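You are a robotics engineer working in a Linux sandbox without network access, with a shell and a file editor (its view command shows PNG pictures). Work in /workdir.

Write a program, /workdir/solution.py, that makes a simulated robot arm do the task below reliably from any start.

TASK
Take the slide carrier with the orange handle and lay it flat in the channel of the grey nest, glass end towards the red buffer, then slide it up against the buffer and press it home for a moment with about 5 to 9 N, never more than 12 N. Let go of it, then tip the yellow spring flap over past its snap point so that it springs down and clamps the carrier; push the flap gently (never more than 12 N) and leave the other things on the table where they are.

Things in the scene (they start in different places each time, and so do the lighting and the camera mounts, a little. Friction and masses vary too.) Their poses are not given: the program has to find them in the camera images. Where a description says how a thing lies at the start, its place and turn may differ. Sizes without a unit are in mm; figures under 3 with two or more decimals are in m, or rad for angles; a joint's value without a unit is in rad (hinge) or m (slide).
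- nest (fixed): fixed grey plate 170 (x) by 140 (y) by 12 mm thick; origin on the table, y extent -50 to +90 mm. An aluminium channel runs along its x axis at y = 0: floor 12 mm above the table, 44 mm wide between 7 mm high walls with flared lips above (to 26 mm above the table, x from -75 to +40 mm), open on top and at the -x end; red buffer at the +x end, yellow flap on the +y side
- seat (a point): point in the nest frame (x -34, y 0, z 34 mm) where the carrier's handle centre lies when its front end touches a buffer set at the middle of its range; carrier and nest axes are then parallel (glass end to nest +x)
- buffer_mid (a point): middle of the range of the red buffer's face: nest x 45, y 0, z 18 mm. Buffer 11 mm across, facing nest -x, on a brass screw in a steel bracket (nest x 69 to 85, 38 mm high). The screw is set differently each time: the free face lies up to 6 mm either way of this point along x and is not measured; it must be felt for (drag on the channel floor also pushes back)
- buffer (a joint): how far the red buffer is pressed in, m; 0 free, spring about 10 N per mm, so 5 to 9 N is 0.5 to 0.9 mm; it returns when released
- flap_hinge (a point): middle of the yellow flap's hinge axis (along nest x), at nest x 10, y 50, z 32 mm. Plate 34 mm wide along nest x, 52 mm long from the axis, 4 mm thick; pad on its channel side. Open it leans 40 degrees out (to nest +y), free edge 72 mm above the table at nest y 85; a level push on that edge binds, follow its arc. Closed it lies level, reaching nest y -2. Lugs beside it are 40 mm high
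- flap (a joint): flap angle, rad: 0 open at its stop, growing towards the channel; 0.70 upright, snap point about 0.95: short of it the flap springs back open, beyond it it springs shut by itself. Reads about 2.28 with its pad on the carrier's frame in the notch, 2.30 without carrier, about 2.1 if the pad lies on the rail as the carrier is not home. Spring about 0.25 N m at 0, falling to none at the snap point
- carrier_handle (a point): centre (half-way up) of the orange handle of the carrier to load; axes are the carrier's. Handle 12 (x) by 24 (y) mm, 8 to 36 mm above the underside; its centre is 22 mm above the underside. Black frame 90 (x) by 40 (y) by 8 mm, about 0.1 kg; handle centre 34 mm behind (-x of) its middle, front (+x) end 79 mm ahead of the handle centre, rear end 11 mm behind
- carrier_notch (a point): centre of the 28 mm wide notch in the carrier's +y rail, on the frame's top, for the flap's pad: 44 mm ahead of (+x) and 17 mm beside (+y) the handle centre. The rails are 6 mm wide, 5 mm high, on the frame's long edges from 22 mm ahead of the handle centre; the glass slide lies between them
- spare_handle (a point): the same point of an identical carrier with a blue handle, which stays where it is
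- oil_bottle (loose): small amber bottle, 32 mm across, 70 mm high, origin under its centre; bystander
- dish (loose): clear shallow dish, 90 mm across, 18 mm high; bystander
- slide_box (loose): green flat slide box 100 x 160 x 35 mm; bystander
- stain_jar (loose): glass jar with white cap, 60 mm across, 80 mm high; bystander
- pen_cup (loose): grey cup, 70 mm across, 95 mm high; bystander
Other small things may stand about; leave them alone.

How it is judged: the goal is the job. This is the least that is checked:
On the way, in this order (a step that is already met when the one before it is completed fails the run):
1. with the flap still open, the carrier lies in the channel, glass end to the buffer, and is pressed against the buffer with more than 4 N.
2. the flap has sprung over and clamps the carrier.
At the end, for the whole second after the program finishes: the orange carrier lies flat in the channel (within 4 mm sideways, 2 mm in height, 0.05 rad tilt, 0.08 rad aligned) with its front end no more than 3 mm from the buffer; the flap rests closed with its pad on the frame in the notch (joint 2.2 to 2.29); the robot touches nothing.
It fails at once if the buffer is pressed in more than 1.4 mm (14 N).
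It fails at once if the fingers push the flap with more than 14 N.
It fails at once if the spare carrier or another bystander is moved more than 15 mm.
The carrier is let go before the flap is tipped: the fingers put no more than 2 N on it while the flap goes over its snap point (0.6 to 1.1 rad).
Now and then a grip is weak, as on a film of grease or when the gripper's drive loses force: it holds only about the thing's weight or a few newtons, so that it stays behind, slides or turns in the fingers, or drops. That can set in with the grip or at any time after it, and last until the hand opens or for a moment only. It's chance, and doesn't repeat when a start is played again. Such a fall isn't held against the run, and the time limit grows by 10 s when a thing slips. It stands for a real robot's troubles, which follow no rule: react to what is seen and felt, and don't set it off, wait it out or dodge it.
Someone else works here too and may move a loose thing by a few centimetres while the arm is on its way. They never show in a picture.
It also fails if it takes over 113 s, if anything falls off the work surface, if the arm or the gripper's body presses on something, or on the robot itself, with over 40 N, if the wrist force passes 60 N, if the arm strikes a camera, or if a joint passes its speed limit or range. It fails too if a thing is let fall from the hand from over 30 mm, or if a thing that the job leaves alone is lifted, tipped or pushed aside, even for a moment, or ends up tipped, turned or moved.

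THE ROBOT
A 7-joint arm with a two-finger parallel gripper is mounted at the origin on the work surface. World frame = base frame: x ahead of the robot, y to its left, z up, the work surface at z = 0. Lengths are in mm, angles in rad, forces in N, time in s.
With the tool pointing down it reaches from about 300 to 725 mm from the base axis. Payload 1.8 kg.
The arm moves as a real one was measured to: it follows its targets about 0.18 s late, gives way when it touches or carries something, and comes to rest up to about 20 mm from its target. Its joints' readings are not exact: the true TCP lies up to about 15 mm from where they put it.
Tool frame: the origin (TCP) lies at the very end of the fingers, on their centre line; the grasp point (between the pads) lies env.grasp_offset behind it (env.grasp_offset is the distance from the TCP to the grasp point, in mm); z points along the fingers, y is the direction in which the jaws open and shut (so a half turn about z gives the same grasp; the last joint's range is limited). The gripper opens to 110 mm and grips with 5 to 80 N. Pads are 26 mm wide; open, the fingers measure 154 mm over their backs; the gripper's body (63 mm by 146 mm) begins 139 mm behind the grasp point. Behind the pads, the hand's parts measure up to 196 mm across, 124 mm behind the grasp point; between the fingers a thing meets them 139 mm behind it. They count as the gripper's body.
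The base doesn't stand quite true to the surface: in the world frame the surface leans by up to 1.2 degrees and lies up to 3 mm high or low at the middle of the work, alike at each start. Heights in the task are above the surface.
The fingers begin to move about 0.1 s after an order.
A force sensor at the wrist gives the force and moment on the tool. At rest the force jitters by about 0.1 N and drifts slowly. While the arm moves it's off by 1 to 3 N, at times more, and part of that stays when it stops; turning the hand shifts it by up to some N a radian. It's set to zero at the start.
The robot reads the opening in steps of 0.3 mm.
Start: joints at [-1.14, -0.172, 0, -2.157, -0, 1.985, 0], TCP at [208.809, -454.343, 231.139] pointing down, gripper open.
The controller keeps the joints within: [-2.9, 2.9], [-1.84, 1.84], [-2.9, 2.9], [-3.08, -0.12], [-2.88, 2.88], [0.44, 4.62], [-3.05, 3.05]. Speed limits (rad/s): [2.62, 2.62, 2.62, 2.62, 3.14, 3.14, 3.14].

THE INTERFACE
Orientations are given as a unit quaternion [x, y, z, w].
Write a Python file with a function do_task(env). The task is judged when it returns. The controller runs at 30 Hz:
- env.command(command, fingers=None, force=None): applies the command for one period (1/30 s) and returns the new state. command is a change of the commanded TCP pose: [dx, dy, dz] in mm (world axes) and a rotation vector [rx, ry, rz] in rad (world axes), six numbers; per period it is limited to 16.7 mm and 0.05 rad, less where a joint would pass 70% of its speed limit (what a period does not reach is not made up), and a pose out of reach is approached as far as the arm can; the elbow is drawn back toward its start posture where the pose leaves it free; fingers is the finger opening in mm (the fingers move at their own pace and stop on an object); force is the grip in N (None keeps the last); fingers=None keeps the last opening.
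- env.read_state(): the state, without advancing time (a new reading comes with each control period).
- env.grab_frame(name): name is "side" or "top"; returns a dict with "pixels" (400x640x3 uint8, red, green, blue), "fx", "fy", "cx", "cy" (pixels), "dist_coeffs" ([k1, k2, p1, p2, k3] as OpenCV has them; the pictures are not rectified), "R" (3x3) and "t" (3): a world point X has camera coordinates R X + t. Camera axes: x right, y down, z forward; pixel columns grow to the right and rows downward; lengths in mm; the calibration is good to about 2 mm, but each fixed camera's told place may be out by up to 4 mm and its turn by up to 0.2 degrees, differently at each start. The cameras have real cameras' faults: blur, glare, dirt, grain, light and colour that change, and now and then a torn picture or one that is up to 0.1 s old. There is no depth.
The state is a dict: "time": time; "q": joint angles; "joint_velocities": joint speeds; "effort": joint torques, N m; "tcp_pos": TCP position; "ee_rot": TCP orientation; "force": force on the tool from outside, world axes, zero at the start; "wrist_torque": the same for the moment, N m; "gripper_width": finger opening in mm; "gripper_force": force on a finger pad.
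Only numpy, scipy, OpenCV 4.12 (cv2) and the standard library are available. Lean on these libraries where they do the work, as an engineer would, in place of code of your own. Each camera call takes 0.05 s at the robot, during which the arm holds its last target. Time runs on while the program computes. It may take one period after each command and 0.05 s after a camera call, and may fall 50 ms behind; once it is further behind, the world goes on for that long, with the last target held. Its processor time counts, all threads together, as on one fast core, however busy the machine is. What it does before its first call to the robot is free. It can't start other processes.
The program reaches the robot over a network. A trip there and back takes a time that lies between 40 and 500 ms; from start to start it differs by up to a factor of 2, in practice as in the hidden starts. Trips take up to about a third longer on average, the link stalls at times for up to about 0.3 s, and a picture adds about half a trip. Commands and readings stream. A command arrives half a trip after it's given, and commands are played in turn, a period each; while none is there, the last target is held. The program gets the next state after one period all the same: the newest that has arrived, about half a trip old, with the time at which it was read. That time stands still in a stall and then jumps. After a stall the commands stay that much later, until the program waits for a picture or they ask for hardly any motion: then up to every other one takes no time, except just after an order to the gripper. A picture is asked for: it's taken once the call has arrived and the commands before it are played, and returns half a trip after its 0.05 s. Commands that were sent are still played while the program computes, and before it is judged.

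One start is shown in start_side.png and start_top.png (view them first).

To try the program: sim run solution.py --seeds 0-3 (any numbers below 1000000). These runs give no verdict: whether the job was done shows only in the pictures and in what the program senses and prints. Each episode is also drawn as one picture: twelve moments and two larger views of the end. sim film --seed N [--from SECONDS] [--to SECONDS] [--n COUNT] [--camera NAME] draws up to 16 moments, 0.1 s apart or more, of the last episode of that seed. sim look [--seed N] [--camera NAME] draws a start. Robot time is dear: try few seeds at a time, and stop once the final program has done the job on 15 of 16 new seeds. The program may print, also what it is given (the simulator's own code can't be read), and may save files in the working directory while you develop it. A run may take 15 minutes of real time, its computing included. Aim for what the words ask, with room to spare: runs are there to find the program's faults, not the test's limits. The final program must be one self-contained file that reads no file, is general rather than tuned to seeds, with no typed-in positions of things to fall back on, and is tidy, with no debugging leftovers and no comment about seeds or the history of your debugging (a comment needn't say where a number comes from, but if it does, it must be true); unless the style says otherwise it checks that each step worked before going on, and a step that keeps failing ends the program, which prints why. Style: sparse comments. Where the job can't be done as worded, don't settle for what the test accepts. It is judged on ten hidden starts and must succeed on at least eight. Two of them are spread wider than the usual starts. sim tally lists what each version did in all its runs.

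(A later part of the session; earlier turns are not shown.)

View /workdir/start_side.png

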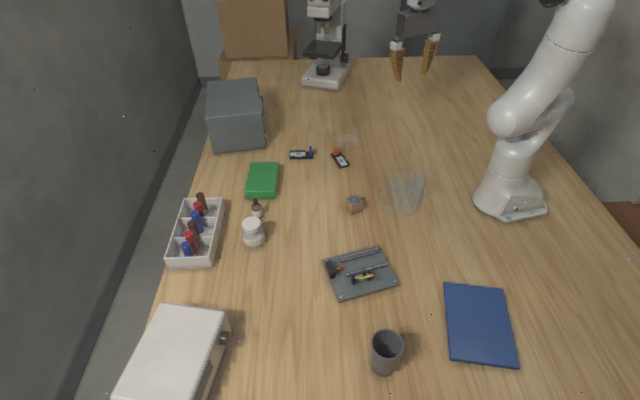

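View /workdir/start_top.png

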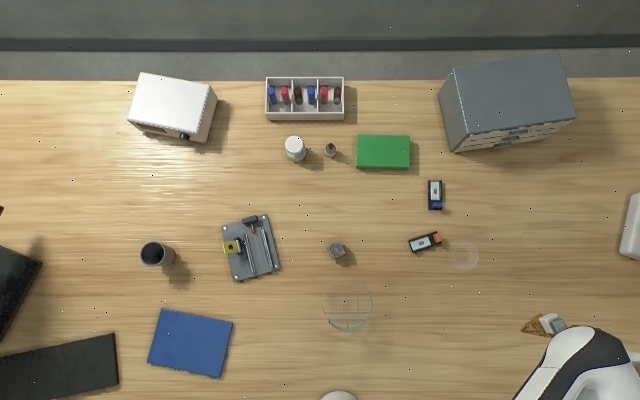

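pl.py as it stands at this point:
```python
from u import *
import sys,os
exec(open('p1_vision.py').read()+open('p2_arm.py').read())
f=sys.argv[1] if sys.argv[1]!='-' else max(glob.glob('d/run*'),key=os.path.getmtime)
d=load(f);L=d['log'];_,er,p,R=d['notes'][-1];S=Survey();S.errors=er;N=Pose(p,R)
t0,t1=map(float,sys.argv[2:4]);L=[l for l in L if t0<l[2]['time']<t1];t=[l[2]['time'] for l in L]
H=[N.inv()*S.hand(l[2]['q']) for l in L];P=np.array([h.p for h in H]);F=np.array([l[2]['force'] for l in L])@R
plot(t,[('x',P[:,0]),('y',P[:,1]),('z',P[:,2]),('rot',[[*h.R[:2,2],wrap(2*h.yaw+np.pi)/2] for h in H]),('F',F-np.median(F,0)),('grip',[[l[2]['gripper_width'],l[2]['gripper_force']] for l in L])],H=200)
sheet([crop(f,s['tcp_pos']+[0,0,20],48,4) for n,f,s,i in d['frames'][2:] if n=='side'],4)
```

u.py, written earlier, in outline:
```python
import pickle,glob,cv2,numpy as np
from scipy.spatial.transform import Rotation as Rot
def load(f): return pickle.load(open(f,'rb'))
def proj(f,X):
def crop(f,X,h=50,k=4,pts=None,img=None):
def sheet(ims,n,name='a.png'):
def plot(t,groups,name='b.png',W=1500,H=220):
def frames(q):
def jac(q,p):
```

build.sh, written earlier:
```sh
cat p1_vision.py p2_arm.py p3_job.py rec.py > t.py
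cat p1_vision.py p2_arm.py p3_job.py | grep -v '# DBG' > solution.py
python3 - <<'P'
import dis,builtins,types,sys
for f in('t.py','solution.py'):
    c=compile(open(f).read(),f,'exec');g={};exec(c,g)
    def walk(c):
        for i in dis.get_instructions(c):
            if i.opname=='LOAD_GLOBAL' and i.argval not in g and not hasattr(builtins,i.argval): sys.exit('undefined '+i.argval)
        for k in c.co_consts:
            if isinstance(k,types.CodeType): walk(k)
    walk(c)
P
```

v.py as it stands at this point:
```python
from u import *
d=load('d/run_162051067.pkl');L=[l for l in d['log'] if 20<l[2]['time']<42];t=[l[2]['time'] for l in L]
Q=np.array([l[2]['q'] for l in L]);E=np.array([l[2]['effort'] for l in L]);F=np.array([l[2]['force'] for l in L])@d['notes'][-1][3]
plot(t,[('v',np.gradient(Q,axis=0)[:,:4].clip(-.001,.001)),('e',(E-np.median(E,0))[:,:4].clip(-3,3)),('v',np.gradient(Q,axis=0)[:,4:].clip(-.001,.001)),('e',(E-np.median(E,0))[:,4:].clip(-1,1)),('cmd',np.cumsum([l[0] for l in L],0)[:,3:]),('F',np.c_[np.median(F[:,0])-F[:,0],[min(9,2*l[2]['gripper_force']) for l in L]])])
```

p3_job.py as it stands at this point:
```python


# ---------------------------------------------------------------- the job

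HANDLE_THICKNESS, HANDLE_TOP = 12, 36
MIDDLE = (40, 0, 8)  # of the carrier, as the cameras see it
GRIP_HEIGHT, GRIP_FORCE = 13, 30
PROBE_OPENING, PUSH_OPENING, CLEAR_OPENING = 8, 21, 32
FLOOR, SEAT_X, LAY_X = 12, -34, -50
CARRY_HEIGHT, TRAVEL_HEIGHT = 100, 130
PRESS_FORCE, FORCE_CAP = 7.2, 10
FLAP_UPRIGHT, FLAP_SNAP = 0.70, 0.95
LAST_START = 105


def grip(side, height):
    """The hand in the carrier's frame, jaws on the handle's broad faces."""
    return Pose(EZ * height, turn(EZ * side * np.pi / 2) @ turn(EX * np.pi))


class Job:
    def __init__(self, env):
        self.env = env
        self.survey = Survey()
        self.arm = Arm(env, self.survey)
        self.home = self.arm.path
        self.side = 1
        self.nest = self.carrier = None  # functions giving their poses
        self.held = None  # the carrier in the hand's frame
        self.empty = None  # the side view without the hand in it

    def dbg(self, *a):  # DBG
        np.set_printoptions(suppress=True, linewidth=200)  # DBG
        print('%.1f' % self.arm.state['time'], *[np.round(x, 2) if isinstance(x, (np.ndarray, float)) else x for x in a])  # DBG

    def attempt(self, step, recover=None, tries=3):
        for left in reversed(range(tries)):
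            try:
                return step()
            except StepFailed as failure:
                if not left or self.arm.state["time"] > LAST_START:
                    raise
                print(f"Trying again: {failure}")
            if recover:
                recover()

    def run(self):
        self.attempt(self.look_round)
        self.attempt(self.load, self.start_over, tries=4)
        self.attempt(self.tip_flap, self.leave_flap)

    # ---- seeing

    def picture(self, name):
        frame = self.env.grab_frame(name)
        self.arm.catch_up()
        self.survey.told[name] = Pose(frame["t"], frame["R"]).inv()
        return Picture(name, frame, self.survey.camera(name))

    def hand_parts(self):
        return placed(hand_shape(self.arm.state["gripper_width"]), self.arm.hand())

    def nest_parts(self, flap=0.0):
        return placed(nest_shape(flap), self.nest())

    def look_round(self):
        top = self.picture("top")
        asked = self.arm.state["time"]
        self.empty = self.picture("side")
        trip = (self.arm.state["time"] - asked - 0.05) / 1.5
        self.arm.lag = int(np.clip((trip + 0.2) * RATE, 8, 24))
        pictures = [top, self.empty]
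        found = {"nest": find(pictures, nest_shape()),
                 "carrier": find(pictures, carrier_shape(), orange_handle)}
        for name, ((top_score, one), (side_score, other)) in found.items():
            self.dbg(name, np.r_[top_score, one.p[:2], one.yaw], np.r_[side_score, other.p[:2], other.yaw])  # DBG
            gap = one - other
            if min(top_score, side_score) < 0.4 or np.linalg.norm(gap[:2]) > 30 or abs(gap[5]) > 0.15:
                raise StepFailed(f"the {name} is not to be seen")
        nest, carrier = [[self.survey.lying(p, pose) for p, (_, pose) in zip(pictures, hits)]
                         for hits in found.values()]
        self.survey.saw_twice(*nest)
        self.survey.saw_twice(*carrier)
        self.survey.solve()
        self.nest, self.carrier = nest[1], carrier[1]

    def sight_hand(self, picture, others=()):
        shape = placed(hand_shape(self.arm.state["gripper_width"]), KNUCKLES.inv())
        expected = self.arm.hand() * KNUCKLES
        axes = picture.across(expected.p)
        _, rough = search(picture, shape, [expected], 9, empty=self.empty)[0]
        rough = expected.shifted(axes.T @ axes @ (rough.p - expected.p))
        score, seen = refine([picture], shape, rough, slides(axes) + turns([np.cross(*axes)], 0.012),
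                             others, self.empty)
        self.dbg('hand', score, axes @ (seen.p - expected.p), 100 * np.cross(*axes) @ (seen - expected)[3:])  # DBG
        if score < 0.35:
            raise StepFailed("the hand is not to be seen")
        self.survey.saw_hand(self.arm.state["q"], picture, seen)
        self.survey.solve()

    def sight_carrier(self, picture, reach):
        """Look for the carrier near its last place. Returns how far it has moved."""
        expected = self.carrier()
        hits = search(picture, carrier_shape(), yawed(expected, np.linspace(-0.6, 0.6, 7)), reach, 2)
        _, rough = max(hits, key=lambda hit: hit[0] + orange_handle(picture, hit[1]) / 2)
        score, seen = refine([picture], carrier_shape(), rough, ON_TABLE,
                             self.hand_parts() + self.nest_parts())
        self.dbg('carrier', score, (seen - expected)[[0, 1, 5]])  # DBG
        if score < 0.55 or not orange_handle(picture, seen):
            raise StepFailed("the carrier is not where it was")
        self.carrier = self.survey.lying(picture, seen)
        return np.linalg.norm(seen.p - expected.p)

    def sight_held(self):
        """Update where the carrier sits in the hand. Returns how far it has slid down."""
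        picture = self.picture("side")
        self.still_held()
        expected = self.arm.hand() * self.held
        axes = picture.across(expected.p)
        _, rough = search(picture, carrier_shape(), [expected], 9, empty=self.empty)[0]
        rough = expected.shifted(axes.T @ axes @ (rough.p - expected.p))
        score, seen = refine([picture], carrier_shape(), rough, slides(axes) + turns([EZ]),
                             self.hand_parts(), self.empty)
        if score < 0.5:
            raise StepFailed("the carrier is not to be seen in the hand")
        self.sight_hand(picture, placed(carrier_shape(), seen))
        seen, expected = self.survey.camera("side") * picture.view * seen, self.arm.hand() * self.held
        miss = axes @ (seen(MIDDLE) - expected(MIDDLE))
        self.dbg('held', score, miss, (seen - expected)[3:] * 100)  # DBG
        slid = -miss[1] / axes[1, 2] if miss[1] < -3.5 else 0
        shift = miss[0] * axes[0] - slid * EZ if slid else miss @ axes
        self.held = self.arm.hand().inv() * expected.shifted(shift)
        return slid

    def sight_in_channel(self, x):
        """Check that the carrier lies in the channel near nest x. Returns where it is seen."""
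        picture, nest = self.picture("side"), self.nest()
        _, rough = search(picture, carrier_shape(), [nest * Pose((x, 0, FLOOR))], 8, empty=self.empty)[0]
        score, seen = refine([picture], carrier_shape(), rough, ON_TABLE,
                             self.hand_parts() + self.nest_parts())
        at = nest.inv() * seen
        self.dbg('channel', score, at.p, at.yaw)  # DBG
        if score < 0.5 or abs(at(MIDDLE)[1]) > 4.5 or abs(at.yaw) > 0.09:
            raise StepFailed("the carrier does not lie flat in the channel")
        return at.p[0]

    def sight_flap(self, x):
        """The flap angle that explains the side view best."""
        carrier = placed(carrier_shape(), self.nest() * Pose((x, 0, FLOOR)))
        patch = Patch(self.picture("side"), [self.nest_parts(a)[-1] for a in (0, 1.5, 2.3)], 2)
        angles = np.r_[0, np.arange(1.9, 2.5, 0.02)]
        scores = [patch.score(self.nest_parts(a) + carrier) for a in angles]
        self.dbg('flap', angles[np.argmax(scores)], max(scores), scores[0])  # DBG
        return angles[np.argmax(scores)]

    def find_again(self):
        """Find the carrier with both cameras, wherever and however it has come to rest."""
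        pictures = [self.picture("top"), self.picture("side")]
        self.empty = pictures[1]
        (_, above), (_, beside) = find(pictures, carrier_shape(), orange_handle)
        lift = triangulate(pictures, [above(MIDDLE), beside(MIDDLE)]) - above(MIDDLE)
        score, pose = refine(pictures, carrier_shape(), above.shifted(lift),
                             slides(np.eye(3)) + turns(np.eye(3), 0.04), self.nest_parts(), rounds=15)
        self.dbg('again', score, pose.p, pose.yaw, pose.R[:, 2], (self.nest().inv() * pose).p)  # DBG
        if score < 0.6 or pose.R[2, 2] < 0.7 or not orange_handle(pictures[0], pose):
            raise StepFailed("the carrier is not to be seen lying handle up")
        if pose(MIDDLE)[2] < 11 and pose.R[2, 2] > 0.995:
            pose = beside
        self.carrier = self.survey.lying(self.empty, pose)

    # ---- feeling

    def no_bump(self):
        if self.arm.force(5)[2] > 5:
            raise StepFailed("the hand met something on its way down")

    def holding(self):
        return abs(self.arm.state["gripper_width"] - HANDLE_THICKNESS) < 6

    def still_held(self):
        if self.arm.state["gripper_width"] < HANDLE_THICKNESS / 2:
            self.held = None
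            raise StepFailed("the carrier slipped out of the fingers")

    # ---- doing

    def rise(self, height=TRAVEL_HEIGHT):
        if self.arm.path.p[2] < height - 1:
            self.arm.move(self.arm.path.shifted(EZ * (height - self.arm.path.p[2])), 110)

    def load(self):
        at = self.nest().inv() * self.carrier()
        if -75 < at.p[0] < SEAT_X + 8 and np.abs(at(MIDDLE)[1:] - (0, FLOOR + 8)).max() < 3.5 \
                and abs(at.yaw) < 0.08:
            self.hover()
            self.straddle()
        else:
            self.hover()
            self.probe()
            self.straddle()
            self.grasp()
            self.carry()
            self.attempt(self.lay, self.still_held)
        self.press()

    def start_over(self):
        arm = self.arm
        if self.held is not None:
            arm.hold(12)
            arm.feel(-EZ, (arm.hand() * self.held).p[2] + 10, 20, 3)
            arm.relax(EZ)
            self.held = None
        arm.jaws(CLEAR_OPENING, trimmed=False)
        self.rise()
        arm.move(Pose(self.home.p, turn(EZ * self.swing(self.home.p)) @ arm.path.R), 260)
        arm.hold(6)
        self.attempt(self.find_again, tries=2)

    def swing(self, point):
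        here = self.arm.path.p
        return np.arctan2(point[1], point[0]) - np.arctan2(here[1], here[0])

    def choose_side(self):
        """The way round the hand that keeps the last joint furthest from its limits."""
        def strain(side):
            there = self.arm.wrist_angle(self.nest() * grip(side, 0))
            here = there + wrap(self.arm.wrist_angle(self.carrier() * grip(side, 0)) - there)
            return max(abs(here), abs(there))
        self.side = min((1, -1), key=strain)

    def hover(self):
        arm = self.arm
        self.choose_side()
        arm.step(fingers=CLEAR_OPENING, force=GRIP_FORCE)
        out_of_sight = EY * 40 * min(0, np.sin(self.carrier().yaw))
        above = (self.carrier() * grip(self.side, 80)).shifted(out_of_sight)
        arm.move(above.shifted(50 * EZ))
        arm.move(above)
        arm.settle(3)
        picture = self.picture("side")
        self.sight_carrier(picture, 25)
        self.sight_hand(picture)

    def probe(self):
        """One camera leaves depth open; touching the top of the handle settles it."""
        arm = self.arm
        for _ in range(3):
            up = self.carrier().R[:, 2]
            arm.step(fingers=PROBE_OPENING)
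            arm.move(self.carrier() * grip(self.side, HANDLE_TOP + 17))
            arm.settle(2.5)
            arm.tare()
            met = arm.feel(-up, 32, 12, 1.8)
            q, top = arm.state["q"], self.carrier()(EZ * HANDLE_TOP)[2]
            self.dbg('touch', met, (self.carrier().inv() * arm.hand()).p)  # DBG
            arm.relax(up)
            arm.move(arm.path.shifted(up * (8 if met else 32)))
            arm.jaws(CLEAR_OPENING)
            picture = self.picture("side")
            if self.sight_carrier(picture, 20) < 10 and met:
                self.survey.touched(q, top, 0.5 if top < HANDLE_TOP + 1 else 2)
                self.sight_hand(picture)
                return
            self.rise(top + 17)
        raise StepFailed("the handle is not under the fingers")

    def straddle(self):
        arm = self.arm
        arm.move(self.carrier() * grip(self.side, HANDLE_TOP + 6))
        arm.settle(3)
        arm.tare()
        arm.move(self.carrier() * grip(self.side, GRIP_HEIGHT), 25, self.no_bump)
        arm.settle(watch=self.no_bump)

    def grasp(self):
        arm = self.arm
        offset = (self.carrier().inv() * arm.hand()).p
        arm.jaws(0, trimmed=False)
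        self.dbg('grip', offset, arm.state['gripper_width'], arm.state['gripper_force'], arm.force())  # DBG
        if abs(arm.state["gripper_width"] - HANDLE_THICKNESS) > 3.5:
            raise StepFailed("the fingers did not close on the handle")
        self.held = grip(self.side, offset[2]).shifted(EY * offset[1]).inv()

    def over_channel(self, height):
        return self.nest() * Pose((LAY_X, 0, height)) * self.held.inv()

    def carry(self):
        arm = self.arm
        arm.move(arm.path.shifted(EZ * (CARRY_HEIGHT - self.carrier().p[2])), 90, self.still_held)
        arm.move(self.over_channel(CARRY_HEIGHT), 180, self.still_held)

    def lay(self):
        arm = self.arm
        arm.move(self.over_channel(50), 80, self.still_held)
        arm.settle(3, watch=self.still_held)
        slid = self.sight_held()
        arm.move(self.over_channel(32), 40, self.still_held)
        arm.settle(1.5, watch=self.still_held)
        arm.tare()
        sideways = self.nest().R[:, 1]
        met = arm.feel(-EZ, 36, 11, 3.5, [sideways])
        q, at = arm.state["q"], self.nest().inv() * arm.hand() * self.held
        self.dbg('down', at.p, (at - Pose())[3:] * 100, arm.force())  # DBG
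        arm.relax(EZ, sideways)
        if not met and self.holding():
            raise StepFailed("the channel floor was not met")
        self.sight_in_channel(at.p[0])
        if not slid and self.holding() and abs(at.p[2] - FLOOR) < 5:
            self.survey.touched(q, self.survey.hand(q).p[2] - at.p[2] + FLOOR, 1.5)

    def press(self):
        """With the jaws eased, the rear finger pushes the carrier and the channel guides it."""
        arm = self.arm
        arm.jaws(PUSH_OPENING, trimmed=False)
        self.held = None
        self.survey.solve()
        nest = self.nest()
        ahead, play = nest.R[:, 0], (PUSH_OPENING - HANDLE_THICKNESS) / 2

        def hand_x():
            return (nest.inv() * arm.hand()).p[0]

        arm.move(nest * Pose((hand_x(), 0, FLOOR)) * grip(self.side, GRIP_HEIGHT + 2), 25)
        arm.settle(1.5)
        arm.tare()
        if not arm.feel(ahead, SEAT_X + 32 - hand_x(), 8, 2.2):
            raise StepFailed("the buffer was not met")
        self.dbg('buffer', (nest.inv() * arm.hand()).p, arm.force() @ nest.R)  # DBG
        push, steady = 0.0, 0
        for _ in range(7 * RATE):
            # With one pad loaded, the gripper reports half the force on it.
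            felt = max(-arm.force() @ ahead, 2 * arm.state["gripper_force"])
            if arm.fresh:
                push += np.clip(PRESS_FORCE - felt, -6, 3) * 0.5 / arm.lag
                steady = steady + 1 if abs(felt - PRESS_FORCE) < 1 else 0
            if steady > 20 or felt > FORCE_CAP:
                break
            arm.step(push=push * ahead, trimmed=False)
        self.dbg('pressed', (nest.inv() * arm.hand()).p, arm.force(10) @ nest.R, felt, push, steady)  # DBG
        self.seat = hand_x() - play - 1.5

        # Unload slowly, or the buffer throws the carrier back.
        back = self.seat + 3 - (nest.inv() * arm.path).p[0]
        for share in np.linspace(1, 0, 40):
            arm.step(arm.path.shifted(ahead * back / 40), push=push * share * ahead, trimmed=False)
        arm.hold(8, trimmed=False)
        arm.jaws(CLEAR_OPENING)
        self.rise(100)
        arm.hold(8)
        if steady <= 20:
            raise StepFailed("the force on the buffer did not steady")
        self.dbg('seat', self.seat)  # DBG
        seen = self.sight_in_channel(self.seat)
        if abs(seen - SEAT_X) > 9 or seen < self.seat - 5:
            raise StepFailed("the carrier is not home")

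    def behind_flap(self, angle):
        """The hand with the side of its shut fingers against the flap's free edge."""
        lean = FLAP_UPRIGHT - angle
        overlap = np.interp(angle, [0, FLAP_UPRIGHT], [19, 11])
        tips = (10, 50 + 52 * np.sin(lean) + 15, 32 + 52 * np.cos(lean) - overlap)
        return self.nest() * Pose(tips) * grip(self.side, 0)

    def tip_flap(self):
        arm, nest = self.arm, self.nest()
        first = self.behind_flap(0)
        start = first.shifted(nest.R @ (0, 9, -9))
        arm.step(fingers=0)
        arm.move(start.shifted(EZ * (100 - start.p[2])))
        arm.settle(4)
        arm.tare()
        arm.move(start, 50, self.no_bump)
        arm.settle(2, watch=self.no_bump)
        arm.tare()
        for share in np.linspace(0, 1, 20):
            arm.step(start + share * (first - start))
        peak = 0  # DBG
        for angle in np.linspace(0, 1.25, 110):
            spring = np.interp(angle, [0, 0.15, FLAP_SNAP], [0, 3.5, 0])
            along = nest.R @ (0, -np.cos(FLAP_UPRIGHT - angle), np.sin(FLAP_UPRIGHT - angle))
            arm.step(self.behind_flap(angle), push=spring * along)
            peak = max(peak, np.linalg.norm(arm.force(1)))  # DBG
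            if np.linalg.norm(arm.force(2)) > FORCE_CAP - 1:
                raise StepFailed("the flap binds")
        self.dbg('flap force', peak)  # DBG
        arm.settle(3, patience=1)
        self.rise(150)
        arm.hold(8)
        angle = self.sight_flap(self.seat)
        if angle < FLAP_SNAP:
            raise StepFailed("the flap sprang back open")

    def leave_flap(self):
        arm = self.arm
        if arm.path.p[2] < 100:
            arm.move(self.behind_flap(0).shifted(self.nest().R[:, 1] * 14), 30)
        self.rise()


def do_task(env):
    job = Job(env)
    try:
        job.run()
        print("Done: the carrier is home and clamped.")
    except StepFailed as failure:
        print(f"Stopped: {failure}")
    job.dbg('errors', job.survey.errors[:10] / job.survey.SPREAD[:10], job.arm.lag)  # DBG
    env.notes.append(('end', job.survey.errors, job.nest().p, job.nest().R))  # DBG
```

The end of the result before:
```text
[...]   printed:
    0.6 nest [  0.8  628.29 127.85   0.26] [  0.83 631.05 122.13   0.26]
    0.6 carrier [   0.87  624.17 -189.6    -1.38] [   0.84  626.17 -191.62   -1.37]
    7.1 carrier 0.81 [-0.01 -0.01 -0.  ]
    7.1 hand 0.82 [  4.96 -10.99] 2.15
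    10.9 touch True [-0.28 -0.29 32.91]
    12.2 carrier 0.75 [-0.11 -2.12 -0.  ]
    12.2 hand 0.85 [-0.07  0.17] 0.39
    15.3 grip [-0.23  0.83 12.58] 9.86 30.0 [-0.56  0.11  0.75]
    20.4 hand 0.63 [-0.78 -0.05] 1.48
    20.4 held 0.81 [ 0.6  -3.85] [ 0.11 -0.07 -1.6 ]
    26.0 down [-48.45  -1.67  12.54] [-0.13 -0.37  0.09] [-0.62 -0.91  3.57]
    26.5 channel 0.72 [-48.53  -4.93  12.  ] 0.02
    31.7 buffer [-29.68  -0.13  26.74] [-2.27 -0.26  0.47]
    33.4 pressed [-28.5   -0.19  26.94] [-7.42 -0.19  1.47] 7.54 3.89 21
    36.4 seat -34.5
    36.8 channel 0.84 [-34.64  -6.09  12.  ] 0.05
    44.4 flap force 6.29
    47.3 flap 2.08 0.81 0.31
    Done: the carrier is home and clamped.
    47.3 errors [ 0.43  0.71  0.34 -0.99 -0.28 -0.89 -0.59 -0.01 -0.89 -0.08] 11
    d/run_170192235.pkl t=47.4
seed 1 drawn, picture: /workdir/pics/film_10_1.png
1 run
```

```bash
cd /workdir; python3 pl.py - 10 60; cat > ov.py <<'E'
from u import *
import sys,os
exec(open('solution.py').read())
import __main__ as V
d=load(sys.argv[1]);_,er,p,R=d['notes'][-1];S=Survey();S.errors=er;N=Pose(p,R)
def pic(n,f):
    S.told[n]=Pose(f['t'],f['R']).inv();return Picture(n,f,S.camera(n))
def wire(n,f,parts,c,h=40,k=8):
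    P=pic(n,f);u=np.rint(P.project(c)).astype(int)
    a=cv2.resize(f['pixels'][u[1]-h:u[1]+h,u[0]-h:u[0]+h],None,fx=k,fy=k,interpolation=cv2.INTER_CUBIC)
    for q in parts:
        uv=(P.project(q.corners)-u+h+.5)*k-.5
        for fc,nm in zip(q.faces,q.normals):
            if nm@(P.eye-q.corners[fc[0]])>0: cv2.polylines(a,[np.rint(uv[fc]).astype(np.int32)],True,(0,255,0),1)
    return a
fr=d['frames'];ims=[wire(n,f,placed(nest_shape(),N),N((0,10,20))) for n,f,s,i in fr[:2]]
for n,f,s,i in fr[-4:]:
    ims.append(wire(n,f,placed(nest_shape(2.28 if f is fr[-1][1] else 0)[-1:],N)+placed(hand_shape(s['gripper_width']),S.hand(s['q'])),N((0,10,50))))
sheet(ims,3,'c.png')
E
python3 ov.py d/run_170192235.pkl
```

View /workdir/c.png

View /workdir/b.png

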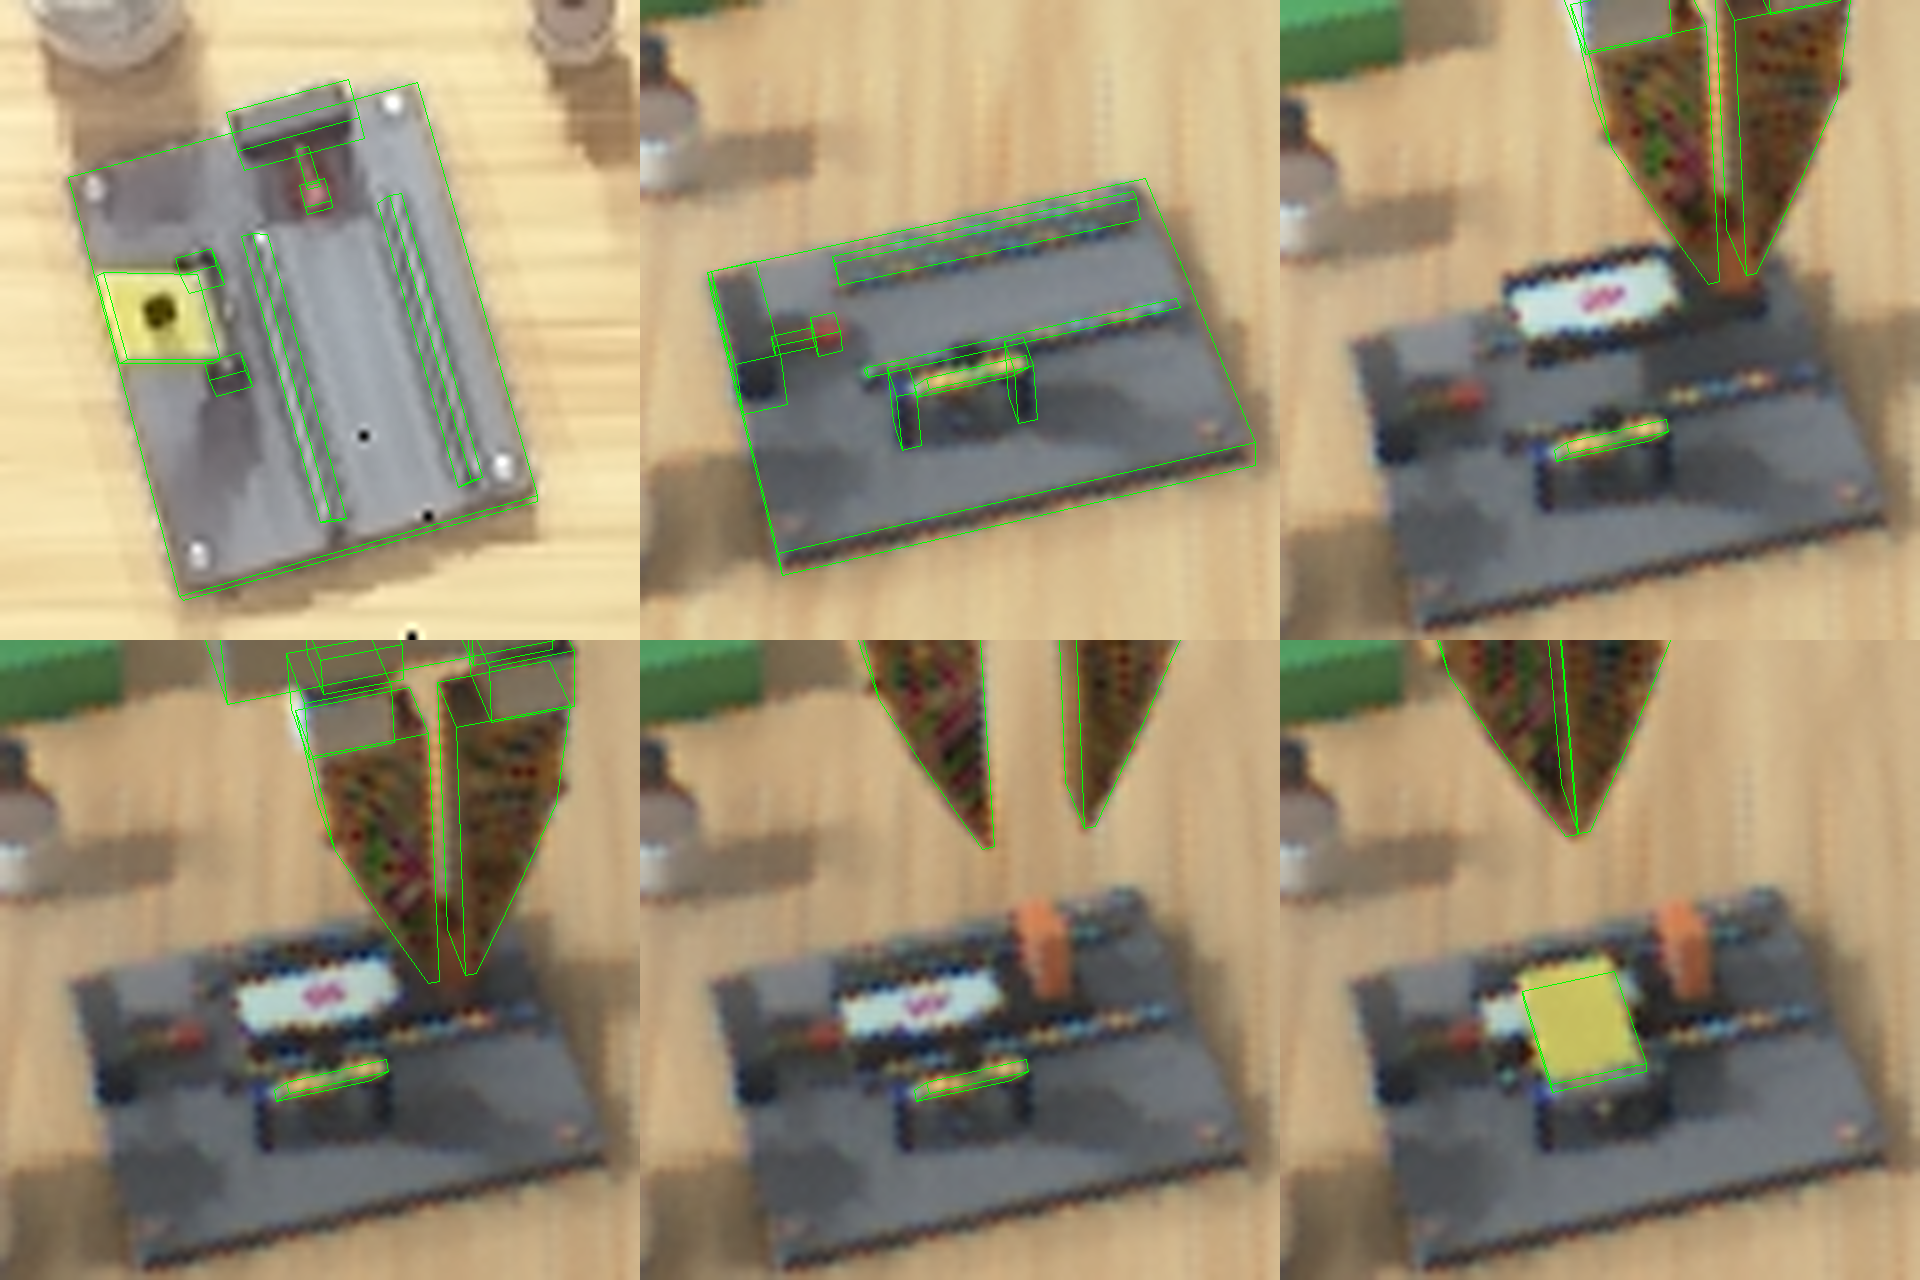

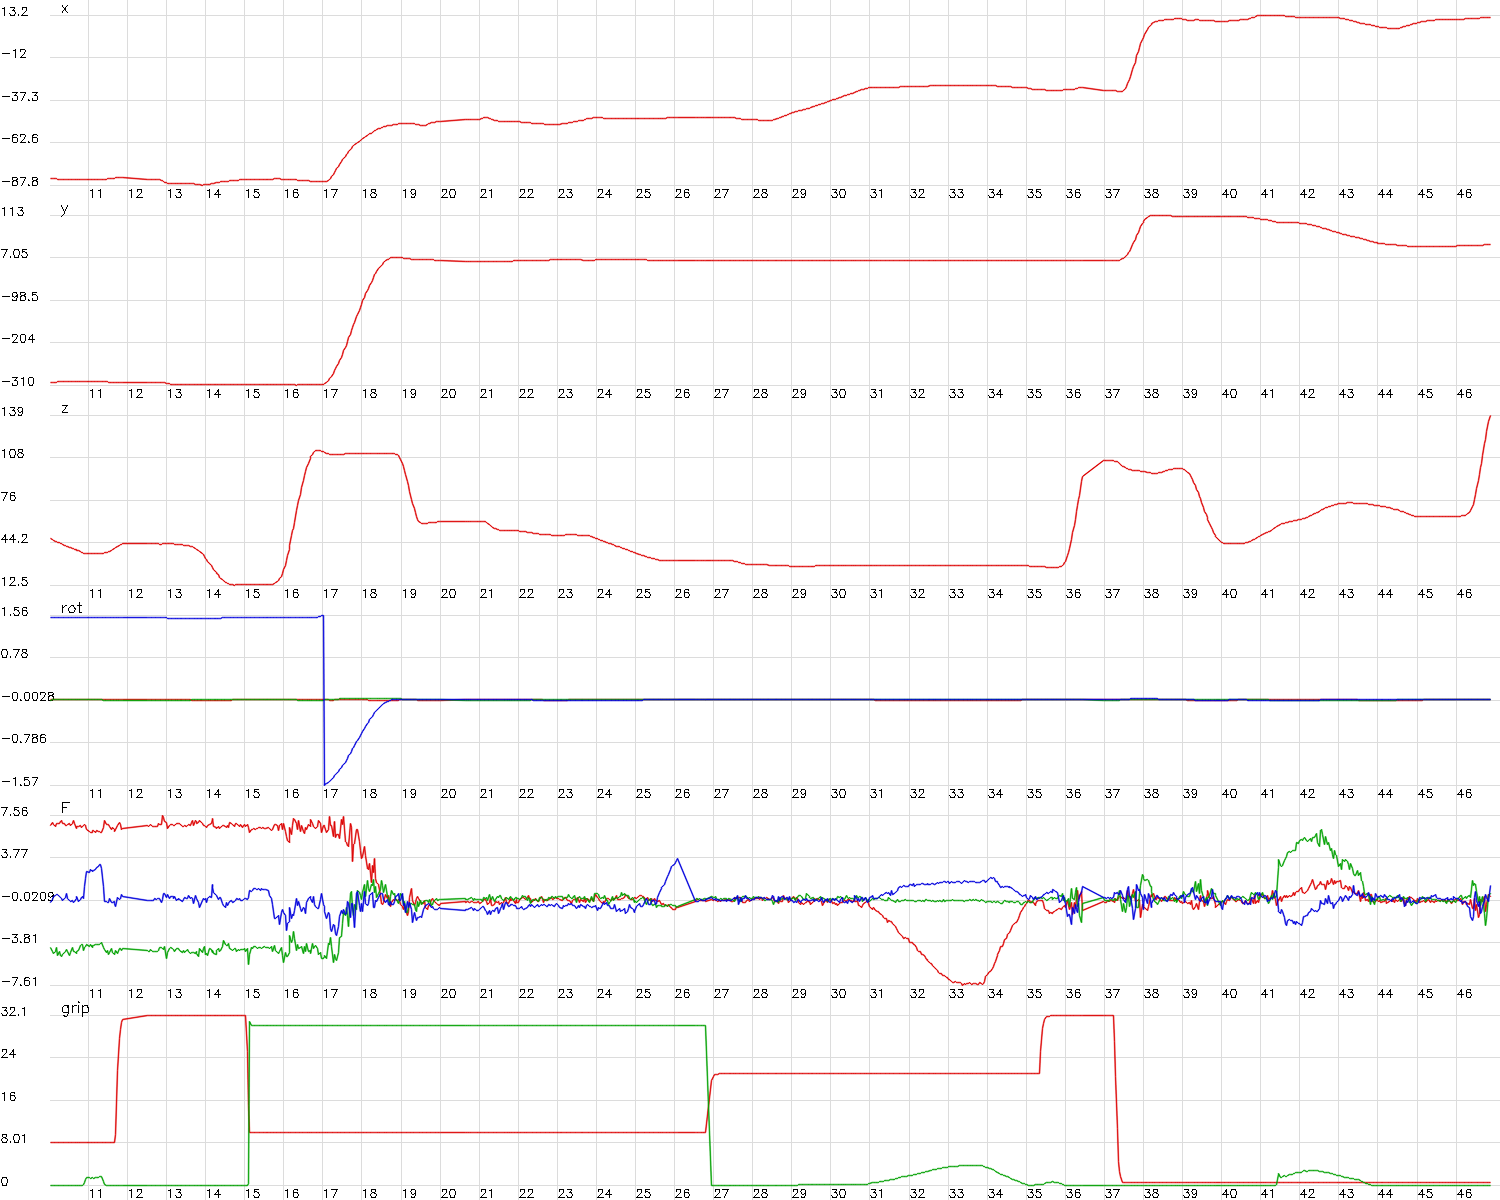

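```bash
cd /workdir; cat > v.py <<'E'
import sys
ims_=[]
for fn,x in (('d/run_162051067.pkl',-30),('d/run_170192235.pkl',-34.6)):
    sys.argv=['',fn];exec(open('ov.py').read())
    E=pic(*fr[1][:2])
    for (n,f,s,i),g in zip(fr[-4:],[(-50,0,46),(-49,0,12),(x,0,12),(x,0,12)]):
        P=pic(n,f);last=f is fr[-1][1];H=S.hand(s['q']);oth=placed(nest_shape(2.28*last),N)+placed(hand_shape(s['gripper_width']),H)
        _,r=search(P,carrier_shape(),[N*Pose(g)],4,empty=E)[0]
        if not last: sc,c=refine([P],carrier_shape(),r,slides([EX,EY])+turns([EZ,N.R[:,0]],.05),oth,rounds=20)
        a=N.inv()*c;print(sc,a-Pose(),(N.inv()*H).p)
        ims_.append(wire(n,f,placed(carrier_shape()[1::5],N*Pose((a.p[0],0,g[2])))+placed(nest_shape(2.28*last)[-1:],N),N((0,10,30)),30,8))
    pa=Patch(P,[placed(nest_shape(a),N)[-1] for a in (0,1.5,2.3)],2);A=np.arange(1.9,2.5,.02)
    print('flap',A[np.argmax([pa.score(placed(nest_shape(a),N)+placed(carrier_shape(),N*Pose(g))) for a in A])])
sheet(ims_,4,'c.png')
E
python3 v.py; sim film --seed 1 --from 25 --to 48 --n 4 --camera top
```

View /workdir/c.png

View /workdir/pics/film_10_1.png

```text
0.8957903981208801 [-49.68  -5.33  46.    -0.01   0.    -0.01] [-48.71  -5.29  61.38]
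0.8761104345321655 [-49.7   -2.38  12.    -0.02   0.     0.02] [-48.13  -1.91  27.44]
0.8963822722434998 [-30.51  -2.61  12.    -0.03  -0.     0.  ] [-24.74  -0.04 105.49]
0.8963822722434998 [-30.51  -2.61  12.    -0.03  -0.     0.  ] [ 10.97  34.9  148.91]
flap 2.2600000000000002
0.7425093650817871 [-48.71   0.5   46.     0.01  -0.     0.03] [-48.85  -1.66  60.31]
0.7256170511245728 [-48.48  -5.46  12.    -0.05   0.     0.02] [-47.85  -1.22  30.49]
0.8313698768615723 [-34.68  -4.24  12.     0.09  -0.     0.03] [-31.21  -0.59 105.67]
0.8313698768615723 [-34.68  -4.24  12.     0.09  -0.     0.03] [ 10.56  38.68 153.76]
flap 2.08
picture: /workdir/pics/part_0_1.png
```

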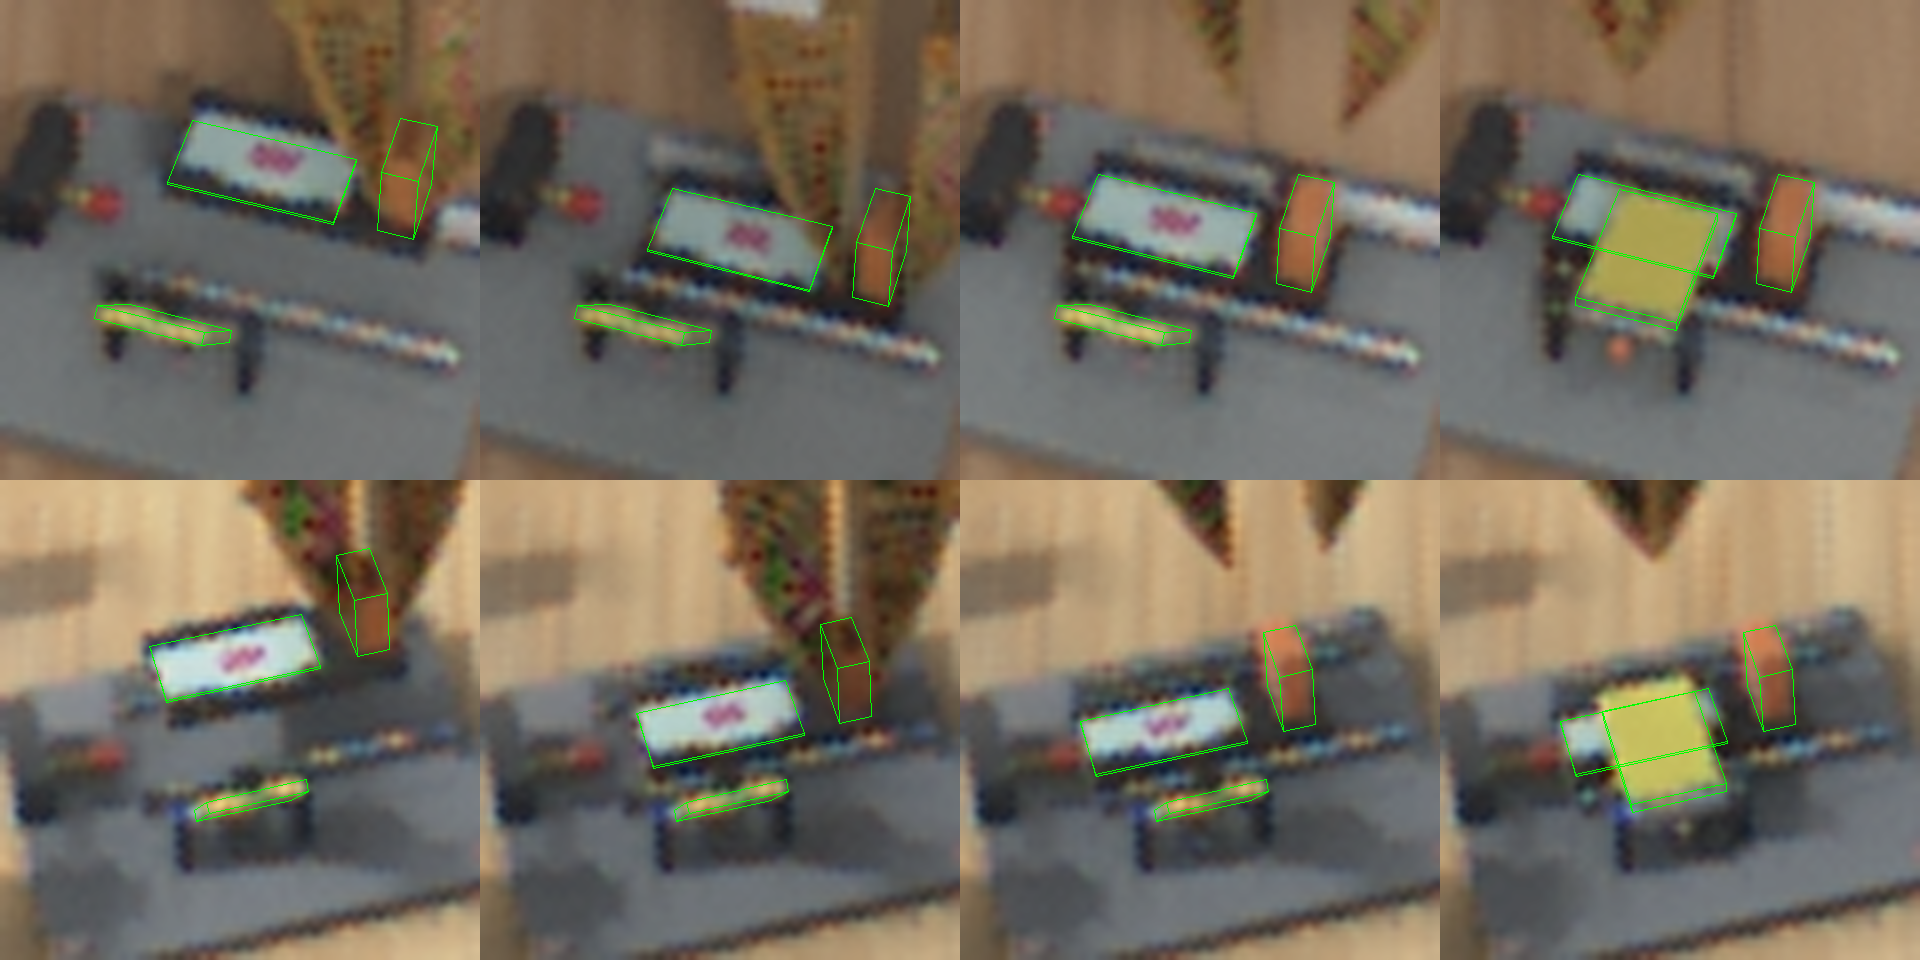

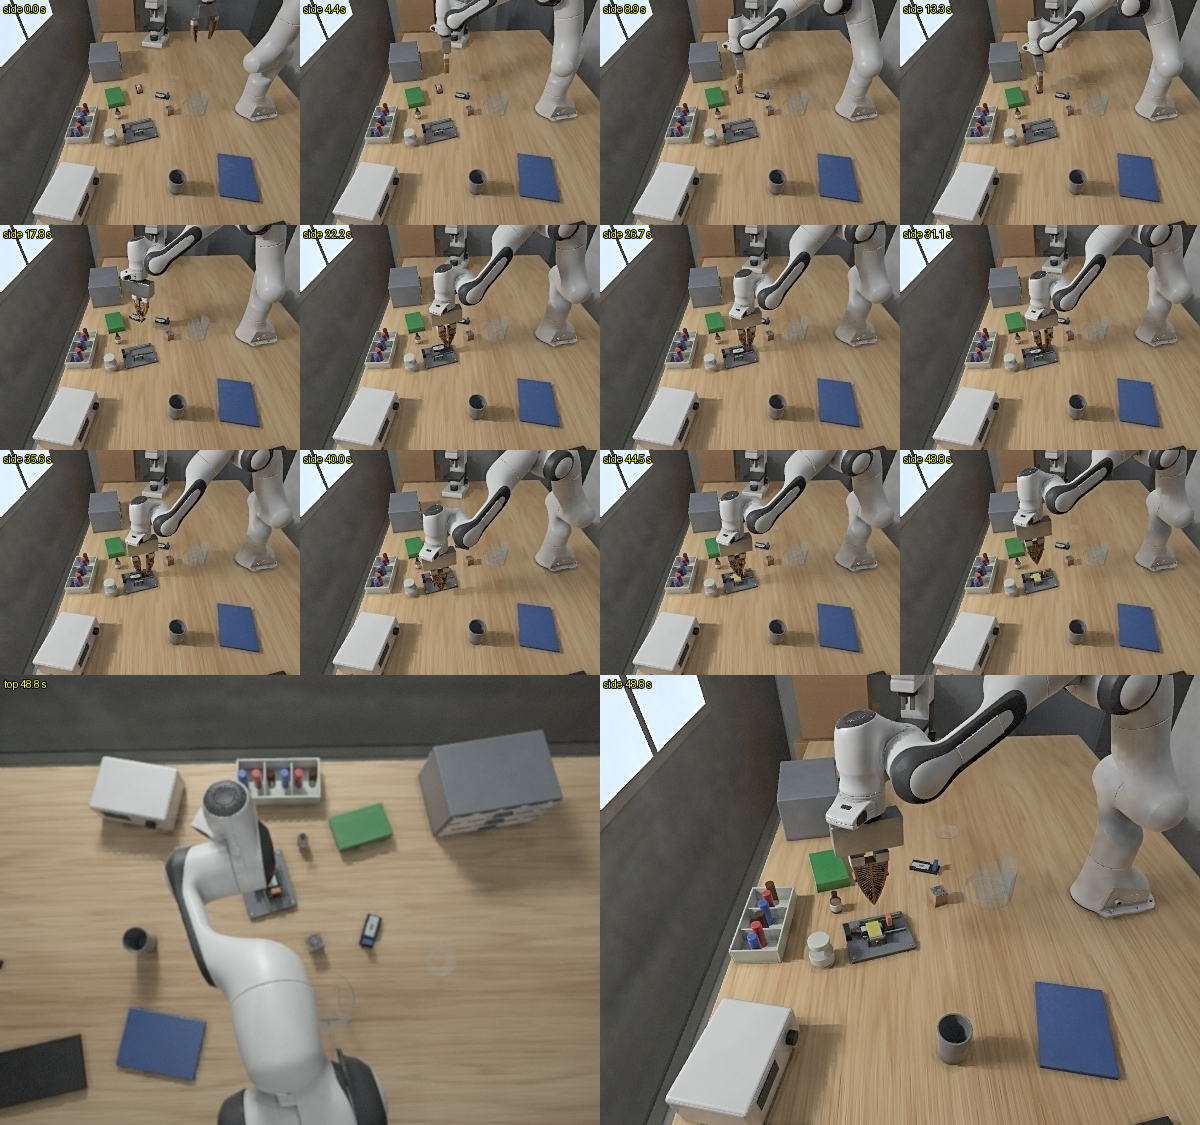

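```bash
cd /workdir; python3 - <<'E'
s=open('p3_job.py').read()
def rep(a,b):
    global s
    assert s.count(a)==1,a
    s=s.replace(a,b)
rep("""        slid = -miss[1] / axes[1, 2] if miss[1] < -3.5 else 0
        shift = miss[0] * axes[0] - slid * EZ if slid else miss @ axes
        self.held = self.arm.hand().inv() * expected.shifted(shift)
""","""
        # Lower and nearer look alike; only what is too much for a sideways error is a slip.
        away = np.cross(EZ, axes[0])
        sideways = max(miss[1], -3)
        slid = (sideways - miss[1]) / axes[1, 2]
        shift = miss[0] * axes[0] + sideways / (away @ axes[1]) * away - slid * EZ
        turned = yawed(expected, [(seen - expected)[5] / 2])[0]
        self.held = self.arm.hand().inv() * turned.shifted(shift + expected(MIDDLE) - turned(MIDDLE))
""")
rep("def sight_in_channel(self, x):","def sight_in_channel(self, x, tolerance=4.5):")
rep("abs(at(MIDDLE)[1]) > 4.5","abs(at(MIDDLE)[1]) > tolerance")
rep("self.dbg('channel', score, at.p, at.yaw)","self.dbg('channel', score, at.p[0], at(MIDDLE)[1], at.yaw)")
a=s.index("        met = arm.feel(-EZ, 36");b=s.index("    def press")
s=s[:a]+'''        if not arm.feel(-EZ, 36, 11, 2.5, [sideways]):
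            raise StepFailed("the channel was not met")
        self.dbg('down', (self.nest().inv() * arm.hand() * self.held).p, arm.force())  # DBG
        between_walls = self.bed_in(sideways)
        q, at = arm.state["q"], self.nest().inv() * arm.hand() * self.held
        self.dbg('bedded', at.p, (at - Pose())[3:] * 100, arm.force())  # DBG
        arm.relax(EZ, sideways)
        self.sight_in_channel(at.p[0], 4.5 if between_walls else 3)
        if between_walls and slid < 2 and abs(at.p[2] - FLOOR) < 5:
            self.survey.touched(q, self.survey.hand(q).p[2] - at.p[2] + FLOOR, 1.5)

    def bed_in(self, sideways):
        """Work the carrier from side to side under a light load, as it can hang on a wall's top.

        Returns whether the walls held it in.
        """
        arm, track = self.arm, []
        log = []  # DBG
        for phase in np.r_[np.linspace(0, 3 * np.pi, 130), np.zeros(arm.lag)]:
            sink = np.clip(4 - arm.force()[2], -3, 3) * 0.8 / arm.lag * arm.fresh
            arm.step(arm.path.shifted(-EZ * sink), push=4.5 * np.sin(phase) * sideways, trimmed=False)
            track.append(arm.hand().p @ sideways)
            log.append(np.r_[(self.nest().inv() * arm.hand() * self.held).p[1:], arm.force() @ sideways, arm.force()[2]])  # DBG
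        self.dbg('play', np.ptp(track[len(track) // 3:]), np.min(log, 0), np.max(log, 0))  # DBG
        return np.ptp(track[len(track) // 3:]) < 7

'''+s[b:]
rep("back = self.seat + 3 -","back = self.seat + 2 -")
rep("""        arm.jaws(CLEAR_OPENING)
        self.rise(100)""","""        arm.jaws(PUSH_OPENING + 5)
        self.rise(100)""")
rep("""        angle = self.sight_flap(self.seat)
        if angle < FLAP_SNAP:
            raise StepFailed("the flap sprang back open")
""","""        angle = self.sight_flap(self.seat)
        if angle < FLAP_SNAP:
            raise StepFailed("the flap sprang back open")
        return angle
""")
rep("""        self.attempt(self.tip_flap, self.leave_flap)
""","""        if self.attempt(self.tip_flap, self.leave_flap) < FLAP_CLAMPED:
            raise StepFailed("the flap has sprung over, but its pad is not down in the notch")
""")
rep("FLAP_UPRIGHT, FLAP_SNAP = 0.70, 0.95","FLAP_UPRIGHT, FLAP_SNAP, FLAP_CLAMPED = 0.70, 0.95, 2.17")
open('p3_job.py','w').write(s)
E
sh build.sh && sim run t.py --seeds 1-3
```

```text
seed 1: ran (52.54 s, 2.44 s of it while the program computed)
  peaks (forces smoothed over 0.04 s; joint_speed as a share of its limit): {'wrist_N': 7.15, 'joint_speed': 0.27}
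  printed:
    0.6 nest [  0.8  628.29 127.85   0.26] [  0.83 631.05 122.13   0.26]
    0.6 carrier [   0.87  624.17 -189.6    -1.38] [   0.84  626.17 -191.62   -1.37]
    7.1 carrier 0.81 [-0.01  0.   -0.  ]
    7.1 hand 0.83 [  4.8  -10.85] 2.27
    10.9 touch True [-0.3  -0.34 33.1 ]
    12.2 carrier 0.74 [-0.06 -2.3  -0.  ]
    12.2 hand 0.86 [0.22 0.16] 0.4
    15.2 grip [-0.31  0.89 12.49] 9.86 30.0 [-0.52  0.18  0.78]
    19.9 hand 0.56 [0.15 0.05] 0.32
    19.9 held 0.79 [ 0.81 -3.98] [ 0.01 -0.05 -1.26]
    25.3 down [-49.16   0.    10.22] [-0.65 -0.01  2.59]
    30.1 play 4.67 [-3.06  9.84 -3.81  2.61] [ 1.68 10.22  3.43  6.46]
    30.1 bedded [-48.47   1.37   9.89] [ 0.15 -0.57  0.16] [-0.83  0.19  4.14]
    30.5 channel 0.7 -47.27 0.7 0.03
    35.2 buffer [-30.08   0.31  26.89] [-2.33 -0.4   1.32]
    37.1 pressed [-29.02   0.3   27.04] [-7.   -0.29  1.87] 7.05 4.25 21
    40.0 seat -35.02
    40.5 channel 0.81 -33.99 0.48 0.02
    48.2 flap force 6.32
    51.0 flap 2.22 0.82 0.39
    Done: the carrier is home and clamped.
    51.0 errors [ 0.57  0.44  0.37 -1.18 -0.16 -0.87 -0.32  0.1  -0.63  0.03] 11
    d/run_171232027.pkl t=51.1
seed 2: ran (55.33 s, 2.58 s of it while the program computed)
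  peaks (forces smoothed over 0.04 s; joint_speed as a share of its limit): {'wrist_N': 7.48, 'joint_speed': 0.33}; upsets: ['carrier was moved 19 mm at 4.4 s']
  printed:
    0.9 nest [  0.81 476.62  37.16  -0.24] [  0.89 479.69  48.    -0.25]
    0.9 carrier [   0.9   502.49 -193.58    0.36] [   0.87  504.97 -180.67    0.33]
    7.3 carrier 0.81 [17.03 -9.73  0.01]
    7.3 hand 0.86 [-2.49 -6.6 ] 1.95
    11.1 touch True [ 0.77 -0.1  36.89]
    12.8 carrier 0.8 [ 0.23 -0.18  0.01]
    12.8 hand 0.82 [ 1.05 -0.57] 0.49
    16.2 grip [-0.43  0.78 13.74] 9.86 30.0 [-0.62  0.48  1.59]
    21.8 hand 0.87 [-0.18  0.57] 1.16
    21.8 held 0.93 [1.01 1.14] [ 0.03 -0.2   0.42]
    25.2 down [-48.43   0.69  20.14] [-0.3   0.27  2.69]
    30.0 play 4.78 [ 0.74 13.42 -1.38 -0.48] [ 6.21 20.08  4.39  6.55]
    30.0 bedded [-48.05   4.43  13.48] [ 0.18 -1.01  0.06] [-0.44  0.64  4.29]
    30.6 channel 0.83 -46.8 0.57 0.04
    36.5 buffer [-27.14  -0.2   26.73] [-2.21 -0.03  1.2 ]
    38.5 pressed [-26.09  -0.2   26.81] [-6.81  0.06  2.58] 6.97 3.22 21
    41.6 seat -32.09
    42.2 channel 0.8 -32.5 1.86 0.01
    50.5 flap force 5.75
    53.8 flap 2.24 0.82 0.28
    Done: the carrier is home and clamped.
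    53.8 errors [ 0.63  0.93  0.71 -0.12 -0.35 -0.32 -0.56  0.06 -0.3  -0.09] 15
    d/run_171248127.pkl t=53.8
seed 3: ran (59.82 s, 2.56 s of it while the program computed)
  peaks (forces smoothed over 0.04 s; joint_speed as a share of its limit): {'wrist_N': 7.09, 'joint_speed': 0.32}; upsets: ['carrier was moved 25 mm at 4.3 s']
  printed:
    1.0 nest [  0.71 596.85 193.43   0.06] [  0.85 595.66 198.7    0.04]
    1.0 carrier [   0.91  654.88 -271.75    3.1 ] [   0.92  653.76 -267.12    3.1 ]
    7.7 carrier 0.94 [-12.19  20.81   0.01]
    7.7 hand 0.8 [ 2.14 -5.27] 3.28
    11.5 touch True [ 1.69  0.14 36.25]
    13.3 carrier 0.91 [ 0.63 -1.61 -0.04]
    13.3 hand 0.81 [ 1.02 -0.51] 0.9
    17.2 grip [-0.28 -1.09 13.33] 9.86 29.99 [ 0.32 -0.1   0.04]
    25.9 hand 0.88 [1.06 0.19] 1.8
    25.9 held 0.91 [ 1.14 -3.03] [ 0.05 -0.23  3.04]
    30.0 down [-48.91   0.81  23.  ] [-0.48  0.15  2.68]
    34.9 play 4.48 [ 0.73 15.38 -2.79  0.87] [ 5.27 22.88  3.91  5.51]
    34.9 bedded [-46.85   4.76  15.44] [ 0.76 -0.84  0.25] [-0.55  1.19  3.84]
    35.5 channel 0.83 -46.74 0.63 -0.0
    40.8 buffer [-33.32   0.02  26.98] [-2.21 -0.07  0.78]
    42.9 pressed [-32.25   0.03  27.07] [-6.95 -0.19  1.54] 7.02 3.66 21
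    46.1 seat -38.25
    46.8 channel 0.8 -39.09 0.93 -0.01
    55.0 flap force 5.89
    58.2 flap 2.22 0.74 -0.03
    Done: the carrier is home and clamped.
    58.2 errors [ 0.44  0.45  0.3  -0.9  -0.81 -1.12 -1.04 -0.15 -0.15 -0.22] 16
    d/run_171271533.pkl t=58.3
seed 1 drawn, picture: /workdir/pics/film_13_1.png
seed 2 drawn, picture: /workdir/pics/film_13_2.png
seed 3 drawn, picture: /workdir/pics/film_13_3.png
3 run
```

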